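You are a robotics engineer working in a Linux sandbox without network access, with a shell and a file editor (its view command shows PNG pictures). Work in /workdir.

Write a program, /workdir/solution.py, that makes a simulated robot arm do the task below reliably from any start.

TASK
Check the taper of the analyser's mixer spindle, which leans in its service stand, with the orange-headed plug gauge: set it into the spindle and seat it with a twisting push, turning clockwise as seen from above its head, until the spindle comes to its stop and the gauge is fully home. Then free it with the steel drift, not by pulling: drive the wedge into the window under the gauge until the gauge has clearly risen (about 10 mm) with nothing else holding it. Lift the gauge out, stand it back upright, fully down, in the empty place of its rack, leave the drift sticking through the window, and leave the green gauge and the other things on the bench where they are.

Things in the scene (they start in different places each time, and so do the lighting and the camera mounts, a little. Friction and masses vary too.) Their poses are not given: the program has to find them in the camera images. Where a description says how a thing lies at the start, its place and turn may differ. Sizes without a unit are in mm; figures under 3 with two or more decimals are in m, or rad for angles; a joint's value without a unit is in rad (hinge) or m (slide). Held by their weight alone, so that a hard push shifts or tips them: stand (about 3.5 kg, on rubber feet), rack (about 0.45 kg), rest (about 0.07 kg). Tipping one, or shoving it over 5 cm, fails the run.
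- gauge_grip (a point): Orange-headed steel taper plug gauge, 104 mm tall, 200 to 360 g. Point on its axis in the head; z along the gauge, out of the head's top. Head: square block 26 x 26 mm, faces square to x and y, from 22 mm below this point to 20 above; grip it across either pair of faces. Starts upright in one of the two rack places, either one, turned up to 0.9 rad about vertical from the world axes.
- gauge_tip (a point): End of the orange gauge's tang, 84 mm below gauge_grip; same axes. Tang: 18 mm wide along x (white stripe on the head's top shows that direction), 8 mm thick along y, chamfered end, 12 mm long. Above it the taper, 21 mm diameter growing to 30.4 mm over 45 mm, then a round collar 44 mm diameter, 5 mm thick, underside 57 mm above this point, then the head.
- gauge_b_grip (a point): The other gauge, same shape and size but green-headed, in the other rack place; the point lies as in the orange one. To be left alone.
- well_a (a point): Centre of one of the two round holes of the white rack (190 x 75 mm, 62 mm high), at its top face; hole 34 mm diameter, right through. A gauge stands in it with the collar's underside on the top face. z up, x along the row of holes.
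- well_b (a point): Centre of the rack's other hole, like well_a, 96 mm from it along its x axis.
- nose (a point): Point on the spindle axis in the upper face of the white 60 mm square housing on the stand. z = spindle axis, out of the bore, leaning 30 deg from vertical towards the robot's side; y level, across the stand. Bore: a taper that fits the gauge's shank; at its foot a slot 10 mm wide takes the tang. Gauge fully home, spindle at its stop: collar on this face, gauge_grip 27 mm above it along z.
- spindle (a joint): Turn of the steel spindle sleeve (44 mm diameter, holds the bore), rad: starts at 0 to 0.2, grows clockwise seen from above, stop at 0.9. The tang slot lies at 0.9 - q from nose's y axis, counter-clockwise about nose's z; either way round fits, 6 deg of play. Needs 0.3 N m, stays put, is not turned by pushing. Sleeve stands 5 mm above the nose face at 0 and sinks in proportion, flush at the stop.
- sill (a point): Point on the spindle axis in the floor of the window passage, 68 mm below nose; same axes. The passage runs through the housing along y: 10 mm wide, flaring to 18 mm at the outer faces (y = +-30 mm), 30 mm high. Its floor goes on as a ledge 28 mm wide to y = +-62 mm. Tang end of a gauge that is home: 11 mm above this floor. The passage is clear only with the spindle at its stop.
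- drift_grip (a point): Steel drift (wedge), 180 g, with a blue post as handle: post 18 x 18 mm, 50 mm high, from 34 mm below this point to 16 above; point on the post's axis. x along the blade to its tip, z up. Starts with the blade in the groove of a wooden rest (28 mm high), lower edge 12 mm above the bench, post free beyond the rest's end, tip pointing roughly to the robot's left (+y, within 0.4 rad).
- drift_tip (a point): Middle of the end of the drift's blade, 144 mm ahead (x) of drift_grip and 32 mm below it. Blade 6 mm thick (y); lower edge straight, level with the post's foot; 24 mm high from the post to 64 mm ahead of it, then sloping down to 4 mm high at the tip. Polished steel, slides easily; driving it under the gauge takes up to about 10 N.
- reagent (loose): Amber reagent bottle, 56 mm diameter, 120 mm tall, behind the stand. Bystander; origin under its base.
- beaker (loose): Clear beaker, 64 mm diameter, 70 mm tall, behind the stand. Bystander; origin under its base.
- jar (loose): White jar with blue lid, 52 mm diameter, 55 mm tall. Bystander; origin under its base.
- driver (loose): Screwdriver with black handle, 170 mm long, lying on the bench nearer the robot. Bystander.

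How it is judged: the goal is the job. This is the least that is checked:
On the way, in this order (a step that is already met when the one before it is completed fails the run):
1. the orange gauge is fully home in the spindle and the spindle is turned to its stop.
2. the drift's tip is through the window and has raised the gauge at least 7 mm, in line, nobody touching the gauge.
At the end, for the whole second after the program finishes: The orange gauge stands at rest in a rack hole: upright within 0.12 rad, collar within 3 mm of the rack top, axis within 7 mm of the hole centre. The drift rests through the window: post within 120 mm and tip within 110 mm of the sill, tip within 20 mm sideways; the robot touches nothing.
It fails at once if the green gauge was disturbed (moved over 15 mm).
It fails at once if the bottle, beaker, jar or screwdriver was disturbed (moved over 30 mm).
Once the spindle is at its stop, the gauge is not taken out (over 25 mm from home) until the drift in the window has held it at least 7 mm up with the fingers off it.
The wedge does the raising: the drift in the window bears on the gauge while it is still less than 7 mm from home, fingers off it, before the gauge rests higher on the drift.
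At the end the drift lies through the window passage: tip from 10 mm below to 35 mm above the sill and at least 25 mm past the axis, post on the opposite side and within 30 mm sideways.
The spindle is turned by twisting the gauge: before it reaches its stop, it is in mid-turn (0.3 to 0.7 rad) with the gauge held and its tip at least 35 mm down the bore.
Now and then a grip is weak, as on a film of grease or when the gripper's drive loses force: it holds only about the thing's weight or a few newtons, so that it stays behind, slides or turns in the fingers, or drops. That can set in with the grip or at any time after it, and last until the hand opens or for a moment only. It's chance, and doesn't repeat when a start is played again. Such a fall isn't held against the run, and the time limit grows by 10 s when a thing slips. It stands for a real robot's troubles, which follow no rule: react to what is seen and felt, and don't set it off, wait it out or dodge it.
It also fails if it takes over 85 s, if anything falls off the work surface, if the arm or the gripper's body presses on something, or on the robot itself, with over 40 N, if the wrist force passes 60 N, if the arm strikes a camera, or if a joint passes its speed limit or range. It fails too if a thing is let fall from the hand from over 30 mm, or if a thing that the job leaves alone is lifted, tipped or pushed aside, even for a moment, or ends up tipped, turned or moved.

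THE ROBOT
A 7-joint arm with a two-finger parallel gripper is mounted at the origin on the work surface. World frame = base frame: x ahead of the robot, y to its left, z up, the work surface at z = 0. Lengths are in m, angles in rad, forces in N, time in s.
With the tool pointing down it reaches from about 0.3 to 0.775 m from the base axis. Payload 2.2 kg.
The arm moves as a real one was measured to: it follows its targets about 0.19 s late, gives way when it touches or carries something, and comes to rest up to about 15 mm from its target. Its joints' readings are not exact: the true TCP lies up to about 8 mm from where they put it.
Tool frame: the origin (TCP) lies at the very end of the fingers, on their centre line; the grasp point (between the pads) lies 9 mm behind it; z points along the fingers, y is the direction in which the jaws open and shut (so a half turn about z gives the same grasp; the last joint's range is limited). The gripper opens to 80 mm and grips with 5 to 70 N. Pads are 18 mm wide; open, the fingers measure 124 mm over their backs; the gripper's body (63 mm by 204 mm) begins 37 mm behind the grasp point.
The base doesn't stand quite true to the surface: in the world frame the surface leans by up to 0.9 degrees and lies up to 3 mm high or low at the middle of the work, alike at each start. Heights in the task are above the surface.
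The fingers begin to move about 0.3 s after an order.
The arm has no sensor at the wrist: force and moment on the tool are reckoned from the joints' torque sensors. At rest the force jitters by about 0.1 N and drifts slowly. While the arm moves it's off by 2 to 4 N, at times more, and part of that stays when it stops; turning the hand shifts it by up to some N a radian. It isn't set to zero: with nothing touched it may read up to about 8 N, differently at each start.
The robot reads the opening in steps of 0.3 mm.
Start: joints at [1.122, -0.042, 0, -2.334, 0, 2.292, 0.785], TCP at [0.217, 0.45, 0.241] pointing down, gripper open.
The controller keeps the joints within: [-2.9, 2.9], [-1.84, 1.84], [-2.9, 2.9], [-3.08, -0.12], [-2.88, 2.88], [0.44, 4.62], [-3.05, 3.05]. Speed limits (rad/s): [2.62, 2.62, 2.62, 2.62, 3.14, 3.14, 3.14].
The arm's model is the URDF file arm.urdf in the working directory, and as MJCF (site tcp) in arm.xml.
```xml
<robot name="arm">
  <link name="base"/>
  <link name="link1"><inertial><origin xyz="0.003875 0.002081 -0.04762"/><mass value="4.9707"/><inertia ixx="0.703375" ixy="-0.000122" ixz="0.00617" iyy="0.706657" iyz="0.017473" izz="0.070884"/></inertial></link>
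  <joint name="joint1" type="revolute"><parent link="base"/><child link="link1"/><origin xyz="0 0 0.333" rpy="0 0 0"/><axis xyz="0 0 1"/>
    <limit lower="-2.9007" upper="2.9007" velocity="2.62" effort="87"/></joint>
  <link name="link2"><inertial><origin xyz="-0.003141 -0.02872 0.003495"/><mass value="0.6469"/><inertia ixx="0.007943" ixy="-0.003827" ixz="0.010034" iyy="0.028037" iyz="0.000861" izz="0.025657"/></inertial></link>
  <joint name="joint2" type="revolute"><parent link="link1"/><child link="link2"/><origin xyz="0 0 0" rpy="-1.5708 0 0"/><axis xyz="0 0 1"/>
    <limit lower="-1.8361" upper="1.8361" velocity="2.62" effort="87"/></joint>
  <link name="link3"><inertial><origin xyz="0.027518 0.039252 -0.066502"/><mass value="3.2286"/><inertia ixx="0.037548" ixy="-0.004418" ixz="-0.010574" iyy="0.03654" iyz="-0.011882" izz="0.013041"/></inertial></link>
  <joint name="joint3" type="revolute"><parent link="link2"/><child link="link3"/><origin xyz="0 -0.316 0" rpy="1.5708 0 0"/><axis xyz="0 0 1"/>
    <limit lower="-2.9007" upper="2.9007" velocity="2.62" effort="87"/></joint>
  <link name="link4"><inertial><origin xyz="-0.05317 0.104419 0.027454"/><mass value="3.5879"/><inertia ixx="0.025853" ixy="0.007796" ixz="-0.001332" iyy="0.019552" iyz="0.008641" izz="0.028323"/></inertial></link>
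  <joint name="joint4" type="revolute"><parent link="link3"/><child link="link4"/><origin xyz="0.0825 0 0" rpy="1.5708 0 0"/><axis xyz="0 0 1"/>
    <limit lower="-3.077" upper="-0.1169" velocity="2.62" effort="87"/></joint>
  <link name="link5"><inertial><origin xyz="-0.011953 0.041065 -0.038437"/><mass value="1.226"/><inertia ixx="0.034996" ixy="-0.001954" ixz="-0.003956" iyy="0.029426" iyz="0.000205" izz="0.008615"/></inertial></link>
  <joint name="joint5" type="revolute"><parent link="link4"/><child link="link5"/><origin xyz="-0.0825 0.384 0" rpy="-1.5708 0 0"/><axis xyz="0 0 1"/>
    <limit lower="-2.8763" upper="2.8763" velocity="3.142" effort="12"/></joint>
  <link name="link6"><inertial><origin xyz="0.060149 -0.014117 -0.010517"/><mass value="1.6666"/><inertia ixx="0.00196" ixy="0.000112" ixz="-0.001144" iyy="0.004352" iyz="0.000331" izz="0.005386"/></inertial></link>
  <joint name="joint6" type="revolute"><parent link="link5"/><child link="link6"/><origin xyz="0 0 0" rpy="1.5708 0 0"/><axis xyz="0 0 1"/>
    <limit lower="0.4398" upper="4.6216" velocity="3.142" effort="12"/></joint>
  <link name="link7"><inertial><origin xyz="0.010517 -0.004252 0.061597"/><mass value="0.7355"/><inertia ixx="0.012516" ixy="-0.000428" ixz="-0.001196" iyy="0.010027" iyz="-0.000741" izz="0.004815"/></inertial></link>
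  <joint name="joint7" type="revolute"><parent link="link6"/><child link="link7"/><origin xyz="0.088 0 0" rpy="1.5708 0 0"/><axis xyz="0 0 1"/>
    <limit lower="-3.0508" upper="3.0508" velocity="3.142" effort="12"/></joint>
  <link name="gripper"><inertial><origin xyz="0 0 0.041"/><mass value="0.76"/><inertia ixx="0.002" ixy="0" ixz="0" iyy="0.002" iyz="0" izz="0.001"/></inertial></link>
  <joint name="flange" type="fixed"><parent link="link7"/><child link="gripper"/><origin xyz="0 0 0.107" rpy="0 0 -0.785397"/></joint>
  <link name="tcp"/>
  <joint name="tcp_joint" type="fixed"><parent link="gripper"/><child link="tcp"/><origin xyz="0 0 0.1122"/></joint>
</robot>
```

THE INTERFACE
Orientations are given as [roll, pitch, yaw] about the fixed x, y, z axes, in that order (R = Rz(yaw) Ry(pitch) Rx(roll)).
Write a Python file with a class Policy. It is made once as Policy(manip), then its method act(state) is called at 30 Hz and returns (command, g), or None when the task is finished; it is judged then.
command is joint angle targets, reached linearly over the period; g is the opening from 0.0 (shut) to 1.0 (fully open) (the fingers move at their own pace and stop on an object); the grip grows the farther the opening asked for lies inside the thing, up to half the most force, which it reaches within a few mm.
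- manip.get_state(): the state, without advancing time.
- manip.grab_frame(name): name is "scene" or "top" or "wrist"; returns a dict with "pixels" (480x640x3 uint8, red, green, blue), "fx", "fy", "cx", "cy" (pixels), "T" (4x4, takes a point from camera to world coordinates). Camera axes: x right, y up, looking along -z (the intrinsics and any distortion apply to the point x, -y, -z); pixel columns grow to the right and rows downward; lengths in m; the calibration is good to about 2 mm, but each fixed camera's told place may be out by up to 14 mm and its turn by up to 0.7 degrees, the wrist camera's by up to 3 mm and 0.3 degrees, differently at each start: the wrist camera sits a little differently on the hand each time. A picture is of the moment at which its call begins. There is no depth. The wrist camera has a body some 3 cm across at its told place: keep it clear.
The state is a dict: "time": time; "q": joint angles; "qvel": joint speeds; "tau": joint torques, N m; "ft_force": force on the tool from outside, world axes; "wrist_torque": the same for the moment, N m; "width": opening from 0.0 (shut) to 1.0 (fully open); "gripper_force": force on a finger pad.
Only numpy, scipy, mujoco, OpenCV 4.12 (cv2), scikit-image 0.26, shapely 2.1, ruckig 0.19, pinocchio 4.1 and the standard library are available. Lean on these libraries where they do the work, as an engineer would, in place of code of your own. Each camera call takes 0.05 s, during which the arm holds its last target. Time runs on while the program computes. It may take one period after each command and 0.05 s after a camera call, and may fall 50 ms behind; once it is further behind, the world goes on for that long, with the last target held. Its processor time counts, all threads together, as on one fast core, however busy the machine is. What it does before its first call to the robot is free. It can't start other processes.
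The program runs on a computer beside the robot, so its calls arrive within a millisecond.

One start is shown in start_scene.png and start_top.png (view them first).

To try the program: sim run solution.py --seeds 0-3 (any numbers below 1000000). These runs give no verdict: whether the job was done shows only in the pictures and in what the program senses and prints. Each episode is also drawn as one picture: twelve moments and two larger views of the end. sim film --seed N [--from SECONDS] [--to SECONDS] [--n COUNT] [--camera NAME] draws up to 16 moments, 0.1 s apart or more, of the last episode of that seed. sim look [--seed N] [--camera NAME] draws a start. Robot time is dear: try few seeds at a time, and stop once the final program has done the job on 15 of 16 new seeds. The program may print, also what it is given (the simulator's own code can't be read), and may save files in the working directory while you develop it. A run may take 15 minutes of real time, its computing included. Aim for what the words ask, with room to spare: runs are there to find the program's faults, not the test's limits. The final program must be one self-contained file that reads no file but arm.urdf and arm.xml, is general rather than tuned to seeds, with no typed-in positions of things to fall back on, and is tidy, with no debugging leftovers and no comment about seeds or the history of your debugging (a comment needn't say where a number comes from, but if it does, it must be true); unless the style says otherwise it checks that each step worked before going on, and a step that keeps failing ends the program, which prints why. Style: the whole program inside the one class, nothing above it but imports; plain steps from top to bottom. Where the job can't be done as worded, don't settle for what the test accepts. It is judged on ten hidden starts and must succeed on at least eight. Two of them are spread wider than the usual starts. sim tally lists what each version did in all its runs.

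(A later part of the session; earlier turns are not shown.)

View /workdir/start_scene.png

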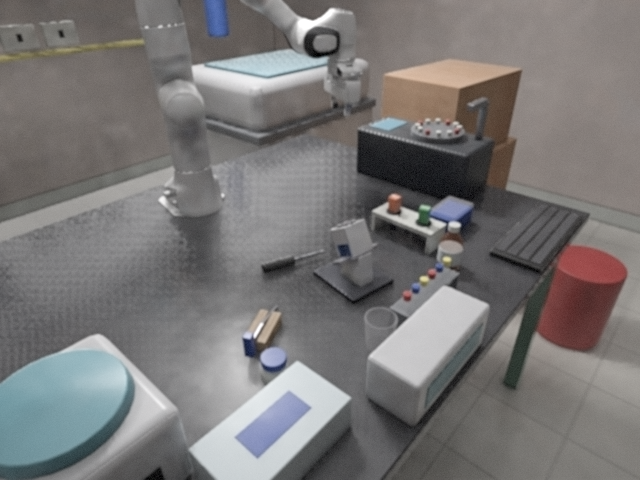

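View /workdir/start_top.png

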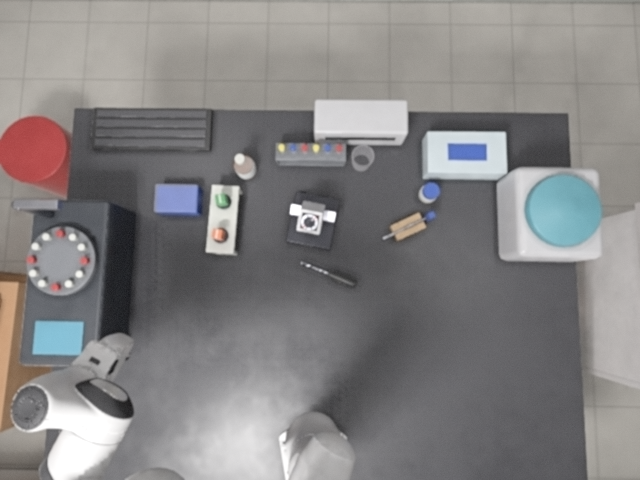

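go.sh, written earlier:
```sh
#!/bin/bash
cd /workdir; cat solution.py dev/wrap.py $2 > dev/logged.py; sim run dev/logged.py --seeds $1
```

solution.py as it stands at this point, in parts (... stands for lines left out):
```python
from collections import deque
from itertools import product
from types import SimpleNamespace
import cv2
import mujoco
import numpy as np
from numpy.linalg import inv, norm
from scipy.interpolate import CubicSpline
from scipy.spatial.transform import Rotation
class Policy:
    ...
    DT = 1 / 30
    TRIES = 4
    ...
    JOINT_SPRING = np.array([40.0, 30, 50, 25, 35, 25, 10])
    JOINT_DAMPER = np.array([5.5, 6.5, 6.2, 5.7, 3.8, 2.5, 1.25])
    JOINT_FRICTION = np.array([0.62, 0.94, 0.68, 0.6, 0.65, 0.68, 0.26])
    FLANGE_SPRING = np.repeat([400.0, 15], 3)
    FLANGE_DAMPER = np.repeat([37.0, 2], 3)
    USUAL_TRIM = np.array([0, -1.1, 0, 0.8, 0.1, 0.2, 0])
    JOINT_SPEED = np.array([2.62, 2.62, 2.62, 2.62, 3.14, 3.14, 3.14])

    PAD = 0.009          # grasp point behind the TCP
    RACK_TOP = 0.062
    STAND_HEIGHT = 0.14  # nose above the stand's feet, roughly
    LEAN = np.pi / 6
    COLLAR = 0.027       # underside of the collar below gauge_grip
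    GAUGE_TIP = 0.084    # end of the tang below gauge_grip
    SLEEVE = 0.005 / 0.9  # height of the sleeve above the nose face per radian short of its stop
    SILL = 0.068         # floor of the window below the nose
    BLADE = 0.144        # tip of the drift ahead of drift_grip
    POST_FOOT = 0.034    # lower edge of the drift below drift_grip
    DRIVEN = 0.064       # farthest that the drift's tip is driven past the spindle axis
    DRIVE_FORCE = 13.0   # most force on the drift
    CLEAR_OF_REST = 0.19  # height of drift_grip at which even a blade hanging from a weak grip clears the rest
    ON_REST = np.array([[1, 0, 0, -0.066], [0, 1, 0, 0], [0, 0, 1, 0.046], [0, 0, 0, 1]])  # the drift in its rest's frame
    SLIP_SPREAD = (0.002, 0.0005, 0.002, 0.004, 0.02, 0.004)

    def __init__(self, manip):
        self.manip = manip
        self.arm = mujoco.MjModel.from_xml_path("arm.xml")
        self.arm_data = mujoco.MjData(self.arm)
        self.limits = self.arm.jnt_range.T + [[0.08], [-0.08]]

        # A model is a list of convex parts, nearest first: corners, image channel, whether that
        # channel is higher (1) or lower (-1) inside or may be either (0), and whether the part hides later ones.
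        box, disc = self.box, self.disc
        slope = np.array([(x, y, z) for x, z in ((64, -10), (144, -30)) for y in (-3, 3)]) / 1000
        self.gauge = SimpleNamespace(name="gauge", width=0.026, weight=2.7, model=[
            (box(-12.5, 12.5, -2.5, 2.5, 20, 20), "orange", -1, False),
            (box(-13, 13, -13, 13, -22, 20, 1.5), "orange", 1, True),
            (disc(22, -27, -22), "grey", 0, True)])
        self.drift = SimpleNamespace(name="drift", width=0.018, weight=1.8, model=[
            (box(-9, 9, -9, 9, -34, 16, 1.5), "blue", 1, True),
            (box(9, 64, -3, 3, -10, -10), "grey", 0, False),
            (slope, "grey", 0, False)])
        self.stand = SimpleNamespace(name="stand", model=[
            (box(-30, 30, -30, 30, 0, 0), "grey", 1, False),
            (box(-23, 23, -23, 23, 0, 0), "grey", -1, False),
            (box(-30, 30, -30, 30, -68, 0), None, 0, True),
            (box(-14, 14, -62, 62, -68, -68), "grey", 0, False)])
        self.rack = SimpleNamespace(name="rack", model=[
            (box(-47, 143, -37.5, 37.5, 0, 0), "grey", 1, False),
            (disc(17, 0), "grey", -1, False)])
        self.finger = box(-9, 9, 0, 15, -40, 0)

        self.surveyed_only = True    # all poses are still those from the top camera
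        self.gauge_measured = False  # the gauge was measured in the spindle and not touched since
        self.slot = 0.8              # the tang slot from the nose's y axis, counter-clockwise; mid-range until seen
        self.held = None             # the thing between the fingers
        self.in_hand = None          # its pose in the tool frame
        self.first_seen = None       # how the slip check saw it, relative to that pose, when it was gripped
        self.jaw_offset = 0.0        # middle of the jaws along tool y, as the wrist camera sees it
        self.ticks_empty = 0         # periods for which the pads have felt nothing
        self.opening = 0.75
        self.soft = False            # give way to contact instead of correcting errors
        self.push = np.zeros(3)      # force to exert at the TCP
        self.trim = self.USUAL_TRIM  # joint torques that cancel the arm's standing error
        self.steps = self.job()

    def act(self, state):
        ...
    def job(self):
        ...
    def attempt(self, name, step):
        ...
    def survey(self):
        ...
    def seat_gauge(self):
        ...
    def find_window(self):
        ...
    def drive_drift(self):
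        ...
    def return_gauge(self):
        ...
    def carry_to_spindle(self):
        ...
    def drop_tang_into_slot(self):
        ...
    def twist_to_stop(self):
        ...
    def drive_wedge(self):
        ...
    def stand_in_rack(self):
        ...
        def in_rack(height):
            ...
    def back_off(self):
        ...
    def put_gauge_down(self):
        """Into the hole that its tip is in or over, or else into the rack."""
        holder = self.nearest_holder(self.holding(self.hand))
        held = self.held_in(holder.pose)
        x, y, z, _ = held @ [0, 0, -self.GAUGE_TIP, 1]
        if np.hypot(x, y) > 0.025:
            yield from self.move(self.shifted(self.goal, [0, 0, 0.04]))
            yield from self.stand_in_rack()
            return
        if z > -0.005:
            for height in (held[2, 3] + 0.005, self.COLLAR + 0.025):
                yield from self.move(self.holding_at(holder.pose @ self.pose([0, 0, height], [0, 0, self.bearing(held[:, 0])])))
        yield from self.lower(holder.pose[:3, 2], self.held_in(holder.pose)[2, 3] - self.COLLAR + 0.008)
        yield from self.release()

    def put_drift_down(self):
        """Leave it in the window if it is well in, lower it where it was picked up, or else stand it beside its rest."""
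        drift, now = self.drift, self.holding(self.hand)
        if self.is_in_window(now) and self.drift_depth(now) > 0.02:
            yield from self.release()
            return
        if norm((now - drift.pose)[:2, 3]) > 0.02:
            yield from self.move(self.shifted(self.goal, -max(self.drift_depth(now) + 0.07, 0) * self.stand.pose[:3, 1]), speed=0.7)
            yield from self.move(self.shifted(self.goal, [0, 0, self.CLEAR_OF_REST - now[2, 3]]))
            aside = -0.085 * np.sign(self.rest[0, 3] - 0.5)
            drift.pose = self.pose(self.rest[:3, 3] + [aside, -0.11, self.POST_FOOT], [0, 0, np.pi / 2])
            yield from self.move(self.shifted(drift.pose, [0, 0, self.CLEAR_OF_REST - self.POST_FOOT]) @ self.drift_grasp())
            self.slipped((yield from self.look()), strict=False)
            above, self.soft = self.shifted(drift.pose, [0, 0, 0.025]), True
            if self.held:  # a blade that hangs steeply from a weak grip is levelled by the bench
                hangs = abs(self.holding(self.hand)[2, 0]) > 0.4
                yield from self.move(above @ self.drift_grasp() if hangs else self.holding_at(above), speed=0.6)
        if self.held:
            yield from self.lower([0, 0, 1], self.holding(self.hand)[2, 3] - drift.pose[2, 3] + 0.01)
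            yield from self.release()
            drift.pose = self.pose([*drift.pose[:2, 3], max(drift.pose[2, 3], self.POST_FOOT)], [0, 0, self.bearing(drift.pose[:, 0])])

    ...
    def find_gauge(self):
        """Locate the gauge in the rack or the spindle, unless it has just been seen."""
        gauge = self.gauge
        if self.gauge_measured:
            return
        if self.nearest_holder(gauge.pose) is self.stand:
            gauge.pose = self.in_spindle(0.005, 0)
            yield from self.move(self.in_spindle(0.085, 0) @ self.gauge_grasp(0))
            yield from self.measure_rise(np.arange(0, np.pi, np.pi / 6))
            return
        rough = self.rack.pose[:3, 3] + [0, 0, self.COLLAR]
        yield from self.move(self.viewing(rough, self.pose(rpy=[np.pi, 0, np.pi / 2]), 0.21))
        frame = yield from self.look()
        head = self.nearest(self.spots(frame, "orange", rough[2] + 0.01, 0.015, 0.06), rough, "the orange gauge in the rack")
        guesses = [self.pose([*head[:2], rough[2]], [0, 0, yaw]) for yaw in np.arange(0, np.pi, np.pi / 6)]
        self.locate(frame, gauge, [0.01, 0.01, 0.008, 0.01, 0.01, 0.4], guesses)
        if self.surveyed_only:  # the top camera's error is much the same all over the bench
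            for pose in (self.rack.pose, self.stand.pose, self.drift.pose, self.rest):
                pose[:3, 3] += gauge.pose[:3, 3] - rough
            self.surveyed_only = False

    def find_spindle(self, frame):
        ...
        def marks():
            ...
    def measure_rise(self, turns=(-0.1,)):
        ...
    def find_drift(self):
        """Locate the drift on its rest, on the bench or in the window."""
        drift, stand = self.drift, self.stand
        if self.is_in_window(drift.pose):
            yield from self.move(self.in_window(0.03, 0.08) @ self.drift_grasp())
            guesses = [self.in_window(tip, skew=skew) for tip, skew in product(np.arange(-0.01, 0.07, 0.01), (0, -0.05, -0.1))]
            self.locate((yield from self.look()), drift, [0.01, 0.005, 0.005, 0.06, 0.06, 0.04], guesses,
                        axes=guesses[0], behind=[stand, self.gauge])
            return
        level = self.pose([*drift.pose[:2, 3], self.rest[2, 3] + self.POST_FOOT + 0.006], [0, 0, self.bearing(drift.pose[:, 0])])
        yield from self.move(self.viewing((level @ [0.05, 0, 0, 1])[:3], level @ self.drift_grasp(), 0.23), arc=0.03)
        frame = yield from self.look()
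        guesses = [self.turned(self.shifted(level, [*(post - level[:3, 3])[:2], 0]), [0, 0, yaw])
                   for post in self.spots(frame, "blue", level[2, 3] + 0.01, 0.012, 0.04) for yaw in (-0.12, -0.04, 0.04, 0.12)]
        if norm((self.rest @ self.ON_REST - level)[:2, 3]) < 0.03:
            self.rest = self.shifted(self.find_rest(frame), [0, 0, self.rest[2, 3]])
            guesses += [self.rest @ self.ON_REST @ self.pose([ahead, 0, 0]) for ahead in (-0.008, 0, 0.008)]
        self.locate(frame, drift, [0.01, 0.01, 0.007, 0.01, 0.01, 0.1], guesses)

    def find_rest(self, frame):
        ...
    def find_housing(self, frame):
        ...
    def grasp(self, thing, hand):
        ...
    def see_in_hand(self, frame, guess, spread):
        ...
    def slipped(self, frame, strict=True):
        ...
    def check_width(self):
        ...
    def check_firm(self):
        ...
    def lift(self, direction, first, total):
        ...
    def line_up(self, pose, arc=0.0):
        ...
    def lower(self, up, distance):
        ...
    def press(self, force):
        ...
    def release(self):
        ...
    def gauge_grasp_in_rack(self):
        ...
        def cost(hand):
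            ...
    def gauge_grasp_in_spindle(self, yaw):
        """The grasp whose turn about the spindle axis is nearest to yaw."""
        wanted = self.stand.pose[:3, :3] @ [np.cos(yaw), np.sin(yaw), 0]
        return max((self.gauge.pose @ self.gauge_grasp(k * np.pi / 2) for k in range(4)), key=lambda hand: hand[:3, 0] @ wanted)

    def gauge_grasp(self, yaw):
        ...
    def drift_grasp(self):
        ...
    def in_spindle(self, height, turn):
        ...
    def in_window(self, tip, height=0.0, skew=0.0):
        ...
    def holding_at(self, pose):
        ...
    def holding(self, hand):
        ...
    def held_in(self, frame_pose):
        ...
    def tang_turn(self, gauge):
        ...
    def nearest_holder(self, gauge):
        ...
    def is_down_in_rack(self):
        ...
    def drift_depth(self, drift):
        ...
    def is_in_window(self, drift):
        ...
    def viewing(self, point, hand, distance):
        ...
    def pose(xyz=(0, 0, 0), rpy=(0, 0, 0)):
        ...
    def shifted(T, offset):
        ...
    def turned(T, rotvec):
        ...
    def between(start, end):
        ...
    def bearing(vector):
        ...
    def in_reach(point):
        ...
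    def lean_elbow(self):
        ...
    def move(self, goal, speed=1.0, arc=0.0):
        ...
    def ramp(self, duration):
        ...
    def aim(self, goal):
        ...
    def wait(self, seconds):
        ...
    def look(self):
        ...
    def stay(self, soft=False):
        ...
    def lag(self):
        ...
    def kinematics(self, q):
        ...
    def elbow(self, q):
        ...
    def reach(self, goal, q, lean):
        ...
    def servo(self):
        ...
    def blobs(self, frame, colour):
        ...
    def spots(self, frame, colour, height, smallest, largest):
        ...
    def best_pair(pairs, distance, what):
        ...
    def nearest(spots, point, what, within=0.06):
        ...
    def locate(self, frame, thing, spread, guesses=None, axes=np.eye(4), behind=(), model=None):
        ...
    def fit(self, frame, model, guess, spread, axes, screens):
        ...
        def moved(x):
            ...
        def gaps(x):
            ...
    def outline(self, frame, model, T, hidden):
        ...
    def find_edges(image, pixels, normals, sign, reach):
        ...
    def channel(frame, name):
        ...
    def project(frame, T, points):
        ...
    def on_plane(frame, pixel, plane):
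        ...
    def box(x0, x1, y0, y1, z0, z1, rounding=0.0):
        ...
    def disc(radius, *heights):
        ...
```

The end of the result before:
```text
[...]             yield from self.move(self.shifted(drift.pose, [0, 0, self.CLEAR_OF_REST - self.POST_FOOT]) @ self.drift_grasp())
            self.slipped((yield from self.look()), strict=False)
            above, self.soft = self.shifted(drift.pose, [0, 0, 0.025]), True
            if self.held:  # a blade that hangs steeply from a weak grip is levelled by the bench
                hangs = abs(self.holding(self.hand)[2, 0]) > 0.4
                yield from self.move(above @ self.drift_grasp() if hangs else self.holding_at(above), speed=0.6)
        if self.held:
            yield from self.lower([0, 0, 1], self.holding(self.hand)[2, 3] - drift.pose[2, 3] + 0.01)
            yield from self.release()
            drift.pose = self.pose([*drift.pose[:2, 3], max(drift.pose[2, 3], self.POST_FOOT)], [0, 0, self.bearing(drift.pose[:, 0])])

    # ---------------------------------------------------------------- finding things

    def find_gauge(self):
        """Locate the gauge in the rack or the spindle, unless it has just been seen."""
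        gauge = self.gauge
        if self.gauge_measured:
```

```bash
cd /workdir && python3 - <<'EOF'
s=open('solution.py').read()
def rep(a,b,n=1):
    global s
    assert s.count(a)==n,(a,s.count(a))
    s=s.replace(a,b)
a=s.index('    PAD = 0.009'); b=s.index('    def __init__')
s=s[:a]+'''    PAD = 0.009           # grasp point behind the TCP
    RACK_TOP = 0.062      # top of the rack above the bench
    STAND_HEIGHT = 0.14   # nose above the stand's feet, roughly
    LEAN = np.pi / 6      # of the spindle's axis
    COLLAR = 0.027        # underside of the collar below gauge_grip
    GAUGE_TIP = 0.084     # end of the tang below gauge_grip
    SLEEVE = 0.005 / 0.9  # height of the sleeve above the nose face per radian short of its stop
    SILL = 0.068          # floor of the window below the nose
    BLADE = 0.144         # tip of the drift ahead of drift_grip
    POST_FOOT = 0.034     # lower edge of the drift below drift_grip
    DRIVEN = 0.064        # farthest that the drift's tip is driven past the spindle axis
    DRIVE_FORCE = 13.0    # most push on the drift
    CLEAR_OF_REST = 0.19  # height of drift_grip at which even a blade hanging from a weak grip clears the rest
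    # The drift in the frame of its rest.
    ON_REST = np.array([[1, 0, 0, -0.066], [0, 1, 0, 0], [0, 0, 1, 0.046], [0, 0, 0, 1]])
    # How far a held thing may have moved along and about the tool's axes.
    SLIP_SPREAD = (0.002, 0.0005, 0.002, 0.004, 0.02, 0.004)

'''+s[b:]
rep('''                yield from self.move(self.holding_at(holder.pose @ self.pose([0, 0, height], [0, 0, self.bearing(held[:, 0])])))
''','''                in_line = holder.pose @ self.pose([0, 0, height], [0, 0, self.bearing(held[:, 0])])
                yield from self.move(self.holding_at(in_line))
''')
rep('''            yield from self.move(self.shifted(self.goal, -max(self.drift_depth(now) + 0.07, 0) * self.stand.pose[:3, 1]), speed=0.7)
''','''            off_ledge = -max(self.drift_depth(now) + 0.07, 0) * self.stand.pose[:3, 1]
            yield from self.move(self.shifted(self.goal, off_ledge), speed=0.7)
''')
rep('''            drift.pose = self.pose([*drift.pose[:2, 3], max(drift.pose[2, 3], self.POST_FOOT)], [0, 0, self.bearing(drift.pose[:, 0])])
''','''            x, y, z = drift.pose[:3, 3]
            drift.pose = self.pose([x, y, max(z, self.POST_FOOT)], [0, 0, self.bearing(drift.pose[:, 0])])
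''')
rep('''        head = self.nearest(self.spots(frame, "orange", rough[2] + 0.01, 0.015, 0.06), rough, "the orange gauge in the rack")
''','''        heads = self.spots(frame, "orange", rough[2] + 0.01, 0.015, 0.06)
        head = self.nearest(heads, rough, "the orange gauge in the rack")
''')
rep('''            guesses = [self.in_window(tip, skew=skew) for tip, skew in product(np.arange(-0.01, 0.07, 0.01), (0, -0.05, -0.1))]
''','''            guesses = [self.in_window(tip, skew=skew)  # a half-driven drift sags towards the robot
                       for tip, skew in product(np.arange(-0.01, 0.07, 0.01), (0, -0.05, -0.1))]
''')
rep('''        level = self.pose([*drift.pose[:2, 3], self.rest[2, 3] + self.POST_FOOT + 0.006], [0, 0, self.bearing(drift.pose[:, 0])])
''','''        height = self.rest[2, 3] + self.POST_FOOT + 0.006
        level = self.pose([*drift.pose[:2, 3], height], [0, 0, self.bearing(drift.pose[:, 0])])
''')
rep('''        guesses = [self.turned(self.shifted(level, [*(post - level[:3, 3])[:2], 0]), [0, 0, yaw])
                   for post in self.spots(frame, "blue", level[2, 3] + 0.01, 0.012, 0.04) for yaw in (-0.12, -0.04, 0.04, 0.12)]
''','''        posts = self.spots(frame, "blue", height + 0.01, 0.012, 0.04)
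        guesses = [self.turned(self.shifted(level, [*(post - level[:3, 3])[:2], 0]), [0, 0, yaw])
                   for post, yaw in product(posts, (-0.12, -0.04, 0.04, 0.12))]
''')
rep('''        return max((self.gauge.pose @ self.gauge_grasp(k * np.pi / 2) for k in range(4)), key=lambda hand: hand[:3, 0] @ wanted)
''','''        hands = [self.gauge.pose @ self.gauge_grasp(k * np.pi / 2) for k in range(4)]
        return max(hands, key=lambda hand: hand[:3, 0] @ wanted)
''')
open('solution.py','w').write(s)
EOF
sim run solution.py --seeds 200-203
```

```text
seed 200: ran (60.99 s, 0.24 s of it while the program computed)
  peaks (forces smoothed over 0.04 s; joint_speed as a share of its limit): {'wrist_N': 14.69, 'joint_speed': 0.62}
  printed:
    The drift slipped in the fingers.
    Trying to drive the drift: the grip on the drift does not hold.
    The drift holds the gauge 8.2 mm up.
    Done: gauge seated, freed with the drift and back in its rack.
seed 201: ran (45.63 s, 0.07 s of it while the program computed)
  peaks (forces smoothed over 0.04 s; joint_speed as a share of its limit): {'wrist_N': 14.41, 'joint_speed': 0.62}
  printed:
    The drift holds the gauge 9.0 mm up.
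    Done: gauge seated, freed with the drift and back in its rack.
seed 202: ran (43.83 s)
  peaks (forces smoothed over 0.04 s; joint_speed as a share of its limit): {'wrist_N': 16.21, 'joint_speed': 0.62}
  printed:
    The drift holds the gauge 9.0 mm up.
    Done: gauge seated, freed with the drift and back in its rack.
seed 203: ran (58.15 s, 0.27 s of it while the program computed)
  peaks (forces smoothed over 0.04 s; joint_speed as a share of its limit): {'wrist_N': 13.51, 'joint_speed': 0.62}
  printed:
    The drift slipped in the fingers.
    Trying to drive the drift: the grip on the drift does not hold.
    The drift holds the gauge 8.8 mm up.
    Done: gauge seated, freed with the drift and back in its rack.
seed 200 drawn, picture: /workdir/pics/film_44_200.png
seed 201 drawn, picture: /workdir/pics/film_44_201.png
seed 202 drawn, picture: /workdir/pics/film_44_202.png
seed 203 drawn, picture: /workdir/pics/film_44_203.png
4 run
```

```bash
cd /workdir && sim film --seed 200 --from 23 --to 29 --n 12 --camera wrist; sim film --seed 203 --from 22 --to 28 --n 12 --camera wrist; sim tally | tail -2
```

View /workdir/pics/film_44_200.png

```text
picture: /workdir/pics/part_7_200.png
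picture: /workdir/pics/part_8_203.png
version 19, dev/logged.py: 1 runs, on seeds 104; peak wrist force 13 N, highest fall 0 mm, largest shift of a thing to be left alone 0 mm
version 20, solution.py as it stands: 4 runs, on seeds 200-203; peak wrist force 16 N, highest fall 0 mm, largest shift of a thing to be left alone 0 mm
```

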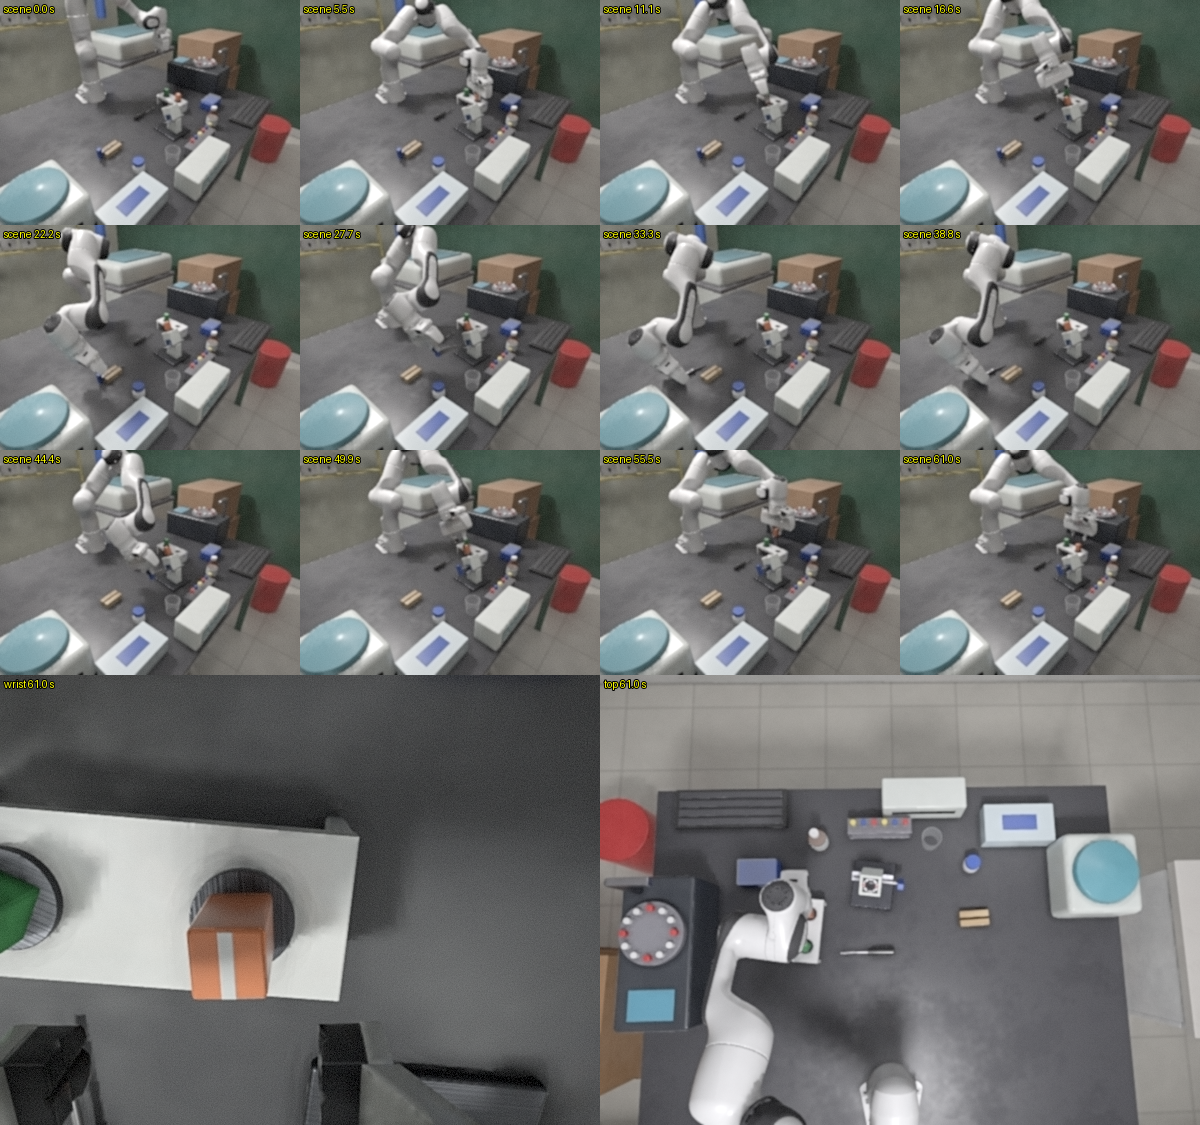

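View /workdir/pics/part_7_200.png

View /workdir/pics/part_8_203.png

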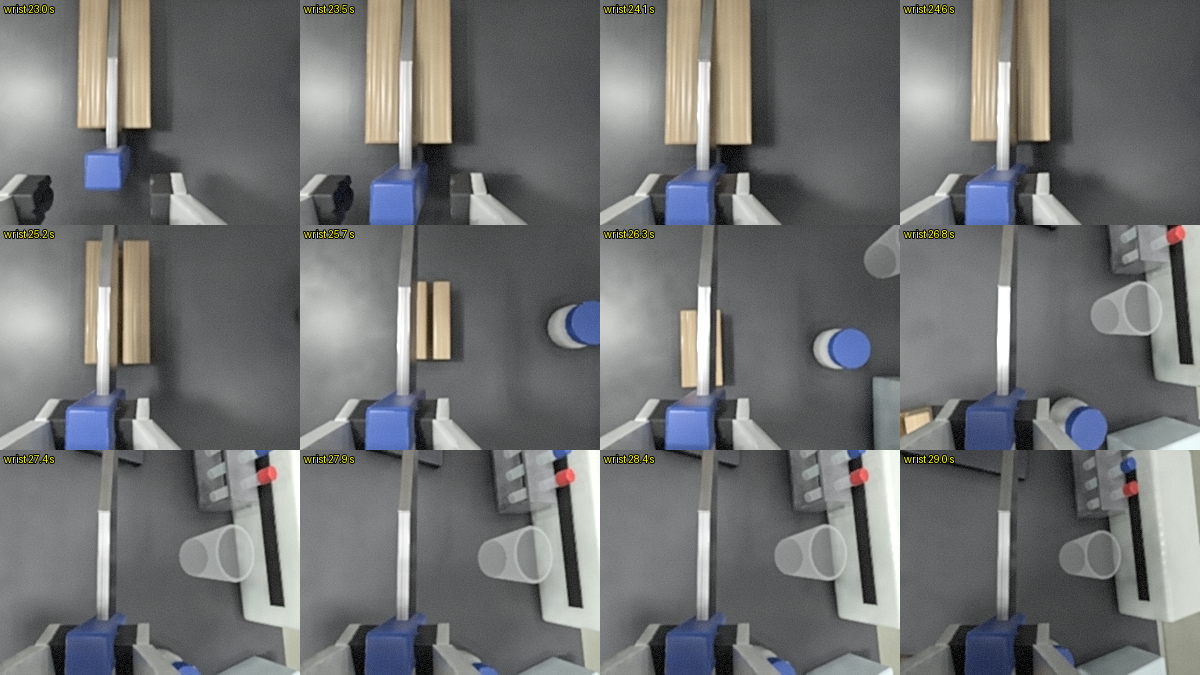

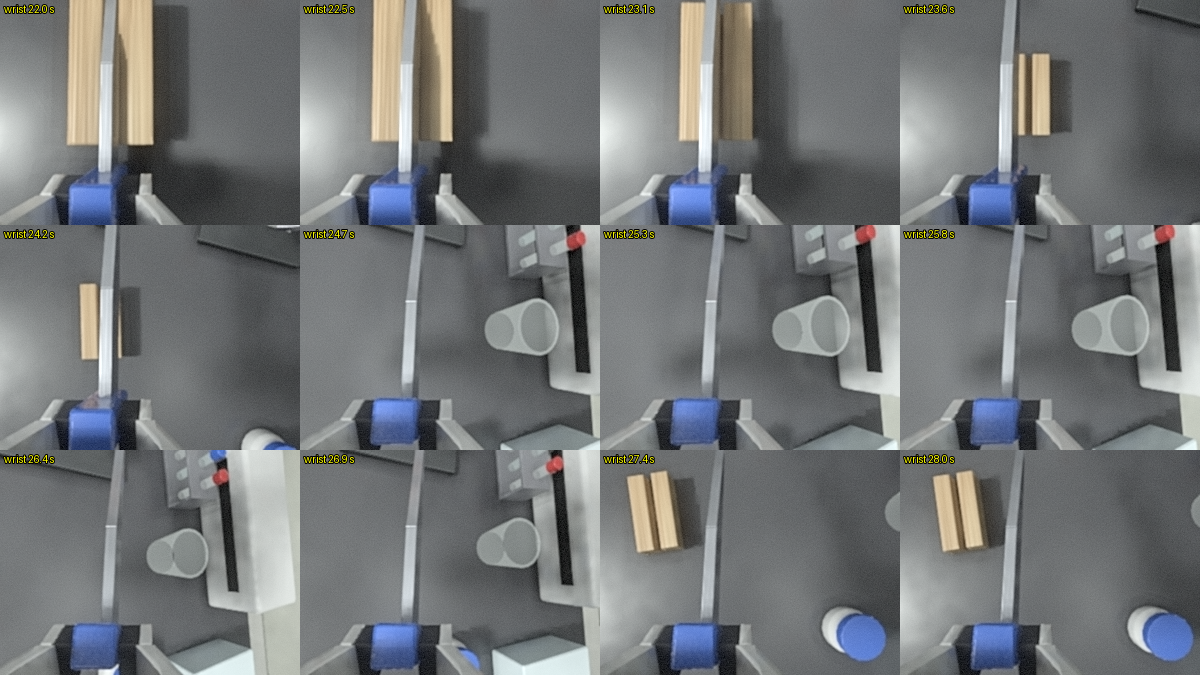

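```bash
cd /workdir && cat > dev/x.py <<'EOF'
class Policy(Policy):
    def drive_wedge(s):
        raise KeyError('enough')
        yield
    def put_drift_down(s):
        raise KeyError('enough')
        yield
EOF
dev/go.sh 200 dev/x.py 2>&1 | grep -v "File\|yield\|\^\^" | cut -c1-150
cat > dev/sl.py <<'EOF'
import sys,pickle,glob,numpy as np;sys.path.insert(0,'.')
from solution import Policy
from numpy.linalg import inv,norm
from itertools import product
np.set_printoptions(suppress=True,precision=1)
for fn in sorted(glob.glob('data/run_*.pkl')):
    P=Policy(None);log,fr=pickle.load(open(fn,'rb'))
    P.mount=inv(log[0]['hand'])@fr[0]['T'];last=None
    for i,f in enumerate(fr):
        F=[x for x in f['fits'] if tuple(x[2])==P.SLIP_SPREAD]
        if not F: continue
        nm,g,sp,hand,T,sc=F[0];P.held=getattr(P,nm);inh=inv(hand)@g
        if len(f['fits'])==2 and f['fits'][0][2][0]==0.0015:
            first=inv(g)@T;P.jaw_offset=inh[1,3];continue
        pads=P.pose([0,0,-P.PAD])
        G=[pads@P.pose([0,0,a],[0,b,0])@inv(pads)@inh for a,b in product((0,.008,.016),np.arange(-.9,.5,.15))]
        seen,s2=max((P.see_in_hand(f,x,[.003,.0005,.005,.004,.08,.004]) for x in G),key=lambda x:x[1])
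        d1=P.between(inh@first,inv(hand)@T);d2=P.between(inh,seen)
        print(fn[9:13],i,nm,f'{sc:.2f}',d1[0]*1e3,np.degrees(d1[1][1]).round(1),'|',f'{s2:.2f}',d2[0]*1e3,np.degrees(d2[1][1]).round(1))
EOF
python3 dev/sl.py
```

```text
seed 200: ran (25.81 s, 0.07 s of it while the program computed)
  peaks (forces smoothed over 0.04 s; joint_speed as a share of its limit): {'wrist_N': 13.04, 'joint_speed': 0.62}
  printed:
    2.7 #2 gauge [528.  233.6  84.4] [  0.2   0.1 160.1] sc 0.93
    3.7 #3 gauge [527.1 234.6  87.1] [  0.2   0.2 160. ] sc 0.86
    5.9 #5   hand gauge px 0.7 sc 0.84 f 35
    8.3 #6   hand gauge px 0.5 sc 1.00 f 35
    8.3 #6 stand [598.8  49.5 141.7] [ -1.5 -30.2  -6.1] sc 0.9
    9.1 #7   hand gauge px 0.7 sc 0.96 f 35
    15.6 #8 stand [600.9  49.9 142. ] [ -1.8 -30.3  -5.9] sc 0.9
    15.6 #8 gauge [587.   52.3 165.3] [-30.5  -2.3  76.5] sc 0.91
       RISE [-0.2  0.1  0.2] [-0.1 -0.3 -7.7]
    18.7 #9 stand [597.5  47.2 140. ] [ -1.8 -30.1  -5.9] sc 0.85
    21.6 #10 drift [ 506.8 -345.4   48.2] [ 0.2  0.2 93.3] sc 0.96
    22.6 #11 drift [ 506.1 -345.    48.3] [-0.   0.3 93.1] sc 0.89
    Trying to drive the drift: the grip on the drift is weak.
    24.5 #13   hand drift px 0.0 sc 0.89 f 8
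    Traceback (most recent call last):
    KeyError: 'enough'
    
    saved e6d4 weak [(24.2, 8), (24.3, 8), (24.4, 8)]
seed 200 drawn, picture: /workdir/pics/film_45_200.png
1 run
0118 5 gauge 0.82 [ 0.2 -0.2  0.1] -1.1 | 0.86 [ 0.3  0.  -0.5] -0.7
0118 6 gauge 0.93 [ 0.2 -0.1 -0.2] -0.6 | 0.96 [ 0.3  0.2 -0.9] -0.2
0118 7 gauge 0.96 [ 0.2 -0.1 -0.1] -0.7 | 0.96 [ 0.3  0.1 -0.8] -0.3
0118 13 drift 0.59 [-4.1  1.2  6.6] -0.5 | 0.91 [-5.1  0.4 13.6] -0.9
0118 14 drift 0.91 [-0.7 -0.1  1.3] 0.6 | 0.91 [-0.   0.1 -0.9] -0.3
0118 18 drift 0.77 [-2.2 -0.1  1.6] -1.3 | 0.87 [-0.3  0.2 -1.7] -4.4
0118 22 drift 0.89 [-0.1  0.  -0. ] -0.1 | 0.89 [ 0.8  0.4 -2.8] -1.1
0118 23 drift 0.71 [ 0.6  0.2 -0.7] 0.9 | 0.85 [ 1.9  0.7 -4.3] -1.0
0118 27 gauge 0.90 [ 0.1  0.  -0.1] -0.1 | 0.94 [-0.8 -0.2  1.4] 0.8
0118 28 gauge 0.95 [0.1 0.1 0.1] 0.1 | 0.95 [-0.2 -0.   0.4] 0.3
0118 29 gauge 0.97 [0.  0.1 0.1] 0.1 | 0.98 [-0.1 -0.   0.4] 0.3
10a2 5 gauge 0.88 [-0.5 -0.3  0.8] -0.3 | 0.88 [-0.2 -0.2  0.3] -0.2
10a2 9 gauge 0.87 [-0.8 -0.1  1.5] -0.7 | 0.89 [-0.8 -0.2  0.9] 0.5
10a2 10 gauge 0.94 [ 0.6 -0.1 -0.1] 0.4 | 0.95 [ 0.5 -0.  -1.1] -0.6
10a2 11 gauge 0.96 [ 0.6 -0.1 -0.2] 0.4 | 1.00 [ 0.1 -0.1  0.3] -1.1
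10a2 17 drift 0.88 [-0.1  0.  -0. ] 0.0 | 0.89 [ 0.7  0.2 -1.8] -1.1
10a2 18 drift 0.78 [-0.9 -0.   1.5] 1.1 | 0.82 [ 0.2  0.4 -1.3] -0.4
10a2 22 gauge 0.67 [ 1.3  1.8 12.4] 0.7 | 0.85 [-1.6 -0.  19.1] 1.1
10a2 23 gauge 0.85 [-0. -0.  0.] -0.3 | 0.91 [-1.3 -0.7  2.5] 0.6
10a2 27 gauge 0.95 [ 0.1 -0.  -0. ] 0.0 | 0.96 [-0.2 -0.1  0.4] 0.3
10a2 28 gauge 0.89 [ 0.3  0.2 -0.3] -0.1 | 0.91 [-0.1  0.   0.2] 0.2
10a2 29 gauge 0.86 [ 0.2  0.2 -0.3] -0.1 | 0.89 [-0.   0.   0.1] 0.1
291d 5 gauge 0.90 [-0.1 -0.1  0.3] -0.2 | 0.91 [-0.2 -0.   0.2] 0.2
291d 6 gauge 0.97 [ 0.7  0.  -1.7] -0.8 | 0.97 [ 0.8  0.1 -2.1] -0.7
291d 7 gauge 0.97 [ 0.7  0.  -1.5] -0.9 | 0.97 [ 0.9  0.1 -1.9] -1.1
291d 13 drift 0.75 [-1.3  0.   0.8] -0.6 | 0.81 [-0.4  0.2 -1.2] -4.5
291d 14 drift 0.79 [-1.1 -0.1  1.5] -1.2 | 0.92 [-0.4  0.2 -1.3] -4.6
291d 22 gauge 0.93 [ 0.1  0.  -0. ] 0.1 | 0.95 [-0.2 -0.2  0.6] 0.6
291d 23 gauge 0.95 [0.  0.  0.2] 0.2 | 0.95 [-0.1 -0.1  0.4] 0.4
291d 24 gauge 0.94 [0.  0.  0.2] 0.3 | 0.94 [-0.1 -0.   0.4] 0.4
4090 5 gauge 0.82 [ 0.9  0.1 -0.2] -1.4 | 0.83 [ 1.1 -0.  -0.4] -1.4
4090 6 gauge 0.90 [ 0.1 -0.6  1.2] -1.1 | 0.92 [ 0.4 -0.6  0.5] -0.8
4090 7 gauge 0.93 [ 0.1 -0.6  1.2] -1.5 | 0.96 [ 0.4 -0.5  0.3] -1.4
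4090 13 drift 0.88 [-0.1  0.   0. ] 0.0 | 0.88 [-0.1 -0.1  0.3] -0.0
4090 14 drift 0.75 [-0.3  0.3  0.3] 0.3 | 0.83 [ 0.1  0.3 -0.1] -0.5
4090 18 gauge 0.89 [-0.5 -0.3  0.6] 0.0 | 0.91 [-0.9 -0.6  1.2] 0.2
4090 19 gauge 0.98 [-0.3 -0.1  0.4] 0.1 | 0.98 [-0.6 -0.3  0.8] 0.2
4090 20 gauge 0.97 [-0.3 -0.1  0.4] 0.1 | 0.98 [-0.7 -0.3  0.9] 0.2
9390 5 gauge 0.88 [-0.  -0.3  0.5] -0.8 | 0.91 [-0.  -0.1 -0.4] 1.0
9390 6 gauge 0.90 [-0.1  0.2  0.6] 1.2 | 0.97 [-0.6 -0.  -0.5] 2.1
9390 7 gauge 0.93 [-0.3  0.4  1.3] 0.2 | 0.93 [-0.6  0.2  0.6] -0.2
9390 13 drift 0.74 [ 0.   0.  -0.2] -0.3 | 0.74 [ 0.   0.2 -1. ] 0.1
9390 14 drift 0.91 [ 0.4  0.3 -0.6] -0.6 | 0.93 [ 0.5  0.5 -1.4] -0.3
9390 18 gauge 0.96 [-0.6 -0.3  0.6] -0.3 | 0.96 [-0.6 -0.3  0.6] -0.2
9390 19 gauge 0.98 [-0.5 -0.1  0.5] -0.2 | 0.98 [-0.7 -0.3  0.9] 0.2
9390 20 gauge 0.95 [-0.6 -0.2  0.6] -0.1 | 0.97 [-0.8 -0.3  1. ] 0.2
b914 5 gauge 0.82 [-0.  -0.2  0.5] -1.2 | 0.87 [-0.3 -0.1  0.6] -0.4
b914 6 gauge 0.89 [ 0.2 -0.3  0.5] -1.3 | 0.97 [ 0.4 -0.2  0.4] -1.7
b914 7 gauge 0.94 [ 0.4 -0.2  0.3] -1.6 | 0.98 [ 0.3 -0.2  0.1] -1.0
b914 13 drift 0.80 [ 0.1 -0.1  0.3] -0.3 | 0.85 [ 0.8  0.2 -1.7] -1.4
b914 14 drift 0.82 [-1.2 -0.3  0.3] -0.2 | 0.86 [-0.5 -0.  -1.1] -1.2
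b914 18 gauge 0.88 [-0.2 -0.   0. ] -0.3 | 0.93 [-0.5 -0.1  0.5] 0.0
b914 19 gauge 0.93 [-0.4 -0.1  0.4] 0.1 | 0.98 [-1.1 -0.4  1.8] 1.0
b914 20 gauge 0.94 [-0.3 -0.   0.3] -0.1 | 0.98 [-0.9 -0.3  1.5] 0.7
e6d4 5 gauge 0.84 [-0.3 -0.2  0.5] -0.2 | 0.87 [-0.2 -0.1 -0.2] 0.5
e6d4 6 gauge 1.00 [ 0.  -0.1  0.2] -0.5 | 1.00 [ 0.4  0.  -0.3] -0.9
e6d4 7 gauge 0.96 [ 0.  -0.2  0.2] -0.5 | 1.00 [ 0.4  0.  -0.4] -1.0
e6d4 13 drift 0.89 [-0. -0.  0.] 0.0 | 0.89 [ 0.5  0.4 -2.1] -0.5
e6f7 5 gauge 0.91 [ 0.5  0.2 -0.5] -0.1 | 0.91 [ 0.4  0.3 -0.6] 0.3
e6f7 6 gauge 0.10 [-2.4  0.4  0.9] -0.3 | 0.89 [-4.4  0.   7. ] -21.1
e6f7 7 gauge 0.83 [ 0.1 -0.1  0.3] 0.4 | 0.83 [ 0.  -0.2  0.4] 0.7
e6f7 13 drift 0.89 [ 1.3  0.4 -1.8] -0.2 | 0.89 [ 1.8  0.4 -2.2] -1.1
e6f7 14 drift 0.21 [0.2 0.4 3.1] 0.9 | 0.82 [-6.3 -0.5  7.5] -63.7
e6f7 15 drift 0.86 [-0.7 -0.2  0.1] -0.2 | 0.86 [-0.2 -0.1  0.1] -0.7
e6f7 16 drift 0.82 [-0.9 -0.1  0.5] -0.3 | 0.82 [-1.  -0.3  1.5] -0.7
e6f7 20 drift 0.92 [ 0.1  0.1 -0.2] 0.0 | 0.95 [ 0.5  0.1 -0.4] -0.8
e6f7 21 drift 0.79 [0.7 0.2 0.3] 0.9 | 0.86 [ 1.2  0.4 -0.9] 0.1
e6f7 25 gauge 0.94 [-0.2 -0.1  0.3] 0.1 | 0.96 [-0.6 -0.4  0.8] 0.2
e6f7 26 gauge 0.99 [-0.7 -0.2  0.6] 0.0 | 0.99 [-1.  -0.4  1.1] 0.2
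e6f7 27 gauge 0.96 [-0.7 -0.2  0.7] 0.1 | 0.98 [-1.2 -0.5  1.5] 0.4
e917 5 gauge 0.87 [-0.2 -0.1  0.2] -0.3 | 0.86 [-0.2 -0.1  0.3] -0.5
e917 6 gauge 0.91 [-0.  -0.2  0.2] -0.4 | 0.93 [ 0.1 -0.1  0.1] -0.6
e917 7 gauge 0.91 [-0.  -0.3  0.5] -0.5 | 0.91 [ 0.3 -0.3  0.5] -1.5
e917 13 drift 0.91 [ 0.4  0.1 -1.1] -0.6 | 0.91 [ 0.6  0.2 -2.1] -0.7
e917 14 drift 0.92 [ 0.3  0.1 -0.4] -0.5 | 0.92 [ 0.6  0.3 -1.4] -0.8
e917 18 gauge 0.95 [-0.6 -0.4  0.8] -0.1 | 0.95 [-0.7 -0.5  1. ] 0.1
e917 19 gauge 0.87 [-0.7 -0.2  1. ] -0.6 | 0.87 [-0.5 -0.1  0.7] -0.8
e917 20 gauge 0.91 [-0.6 -0.2  0.9] -0.4 | 0.93 [-0.7 -0.2  1. ] -0.3
f74f 5 gauge 0.87 [-0.3 -0.1  0.2] -0.2 | 0.89 [-0.1 -0.  -0.4] -0.0
f74f 6 gauge 0.84 [ 0.2 -0.  -0.4] -0.5 | 0.86 [ 0.7  0.1 -1.5] -0.4
f74f 10 gauge 0.83 [-0.3 -0.1  0.4] -0.4 | 0.84 [ 0.   0.  -0.4] -0.3
f74f 11 gauge 0.94 [0.1 0.2 0.5] 0.9 | 0.98 [-0.   0.1  0.1] -0.7
f74f 12 gauge 0.93 [0.1 0.1 0.6] 1.0 | 0.99 [-0.4 -0.1  0.4] 0.3
f74f 18 drift 0.75 [ 0.1  0.  -0.1] -0.1 | 0.88 [ 0.7  0.5 -2.7] -0.7
f74f 22 drift 0.68 [-0.3 -0.1  0.5] 0.3 | 0.75 [ 0.4  0.5 -2.2] -0.6
f74f 23 drift 0.72 [ 0.2  0.1 -1.6] -0.3 | 0.74 [ 0.8  0.5 -3.6] -1.0
f74f 27 gauge 0.88 [ 0.   0.  -0.1] -0.1 | 0.93 [-0.1 -0.1  0.2] 0.0
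f74f 28 gauge 0.91 [ 0.3  0.1 -0.3] 0.1 | 0.92 [ 0.1 -0.1  0.1] 0.3
f74f 32 gauge 0.91 [ 0. -0. -0.] -0.1 | 0.91 [-0.1 -0.   0.1] -0.2
f74f 33 gauge 0.90 [ 0.3  0.1 -0.3] 0.0 | 0.93 [-0.1  0.   0.3] 0.4
f74f 34 gauge 0.83 [ 0.2  0.1 -0.2] 0.1 | 0.89 [-0.4 -0.1  0.9] 0.7
```

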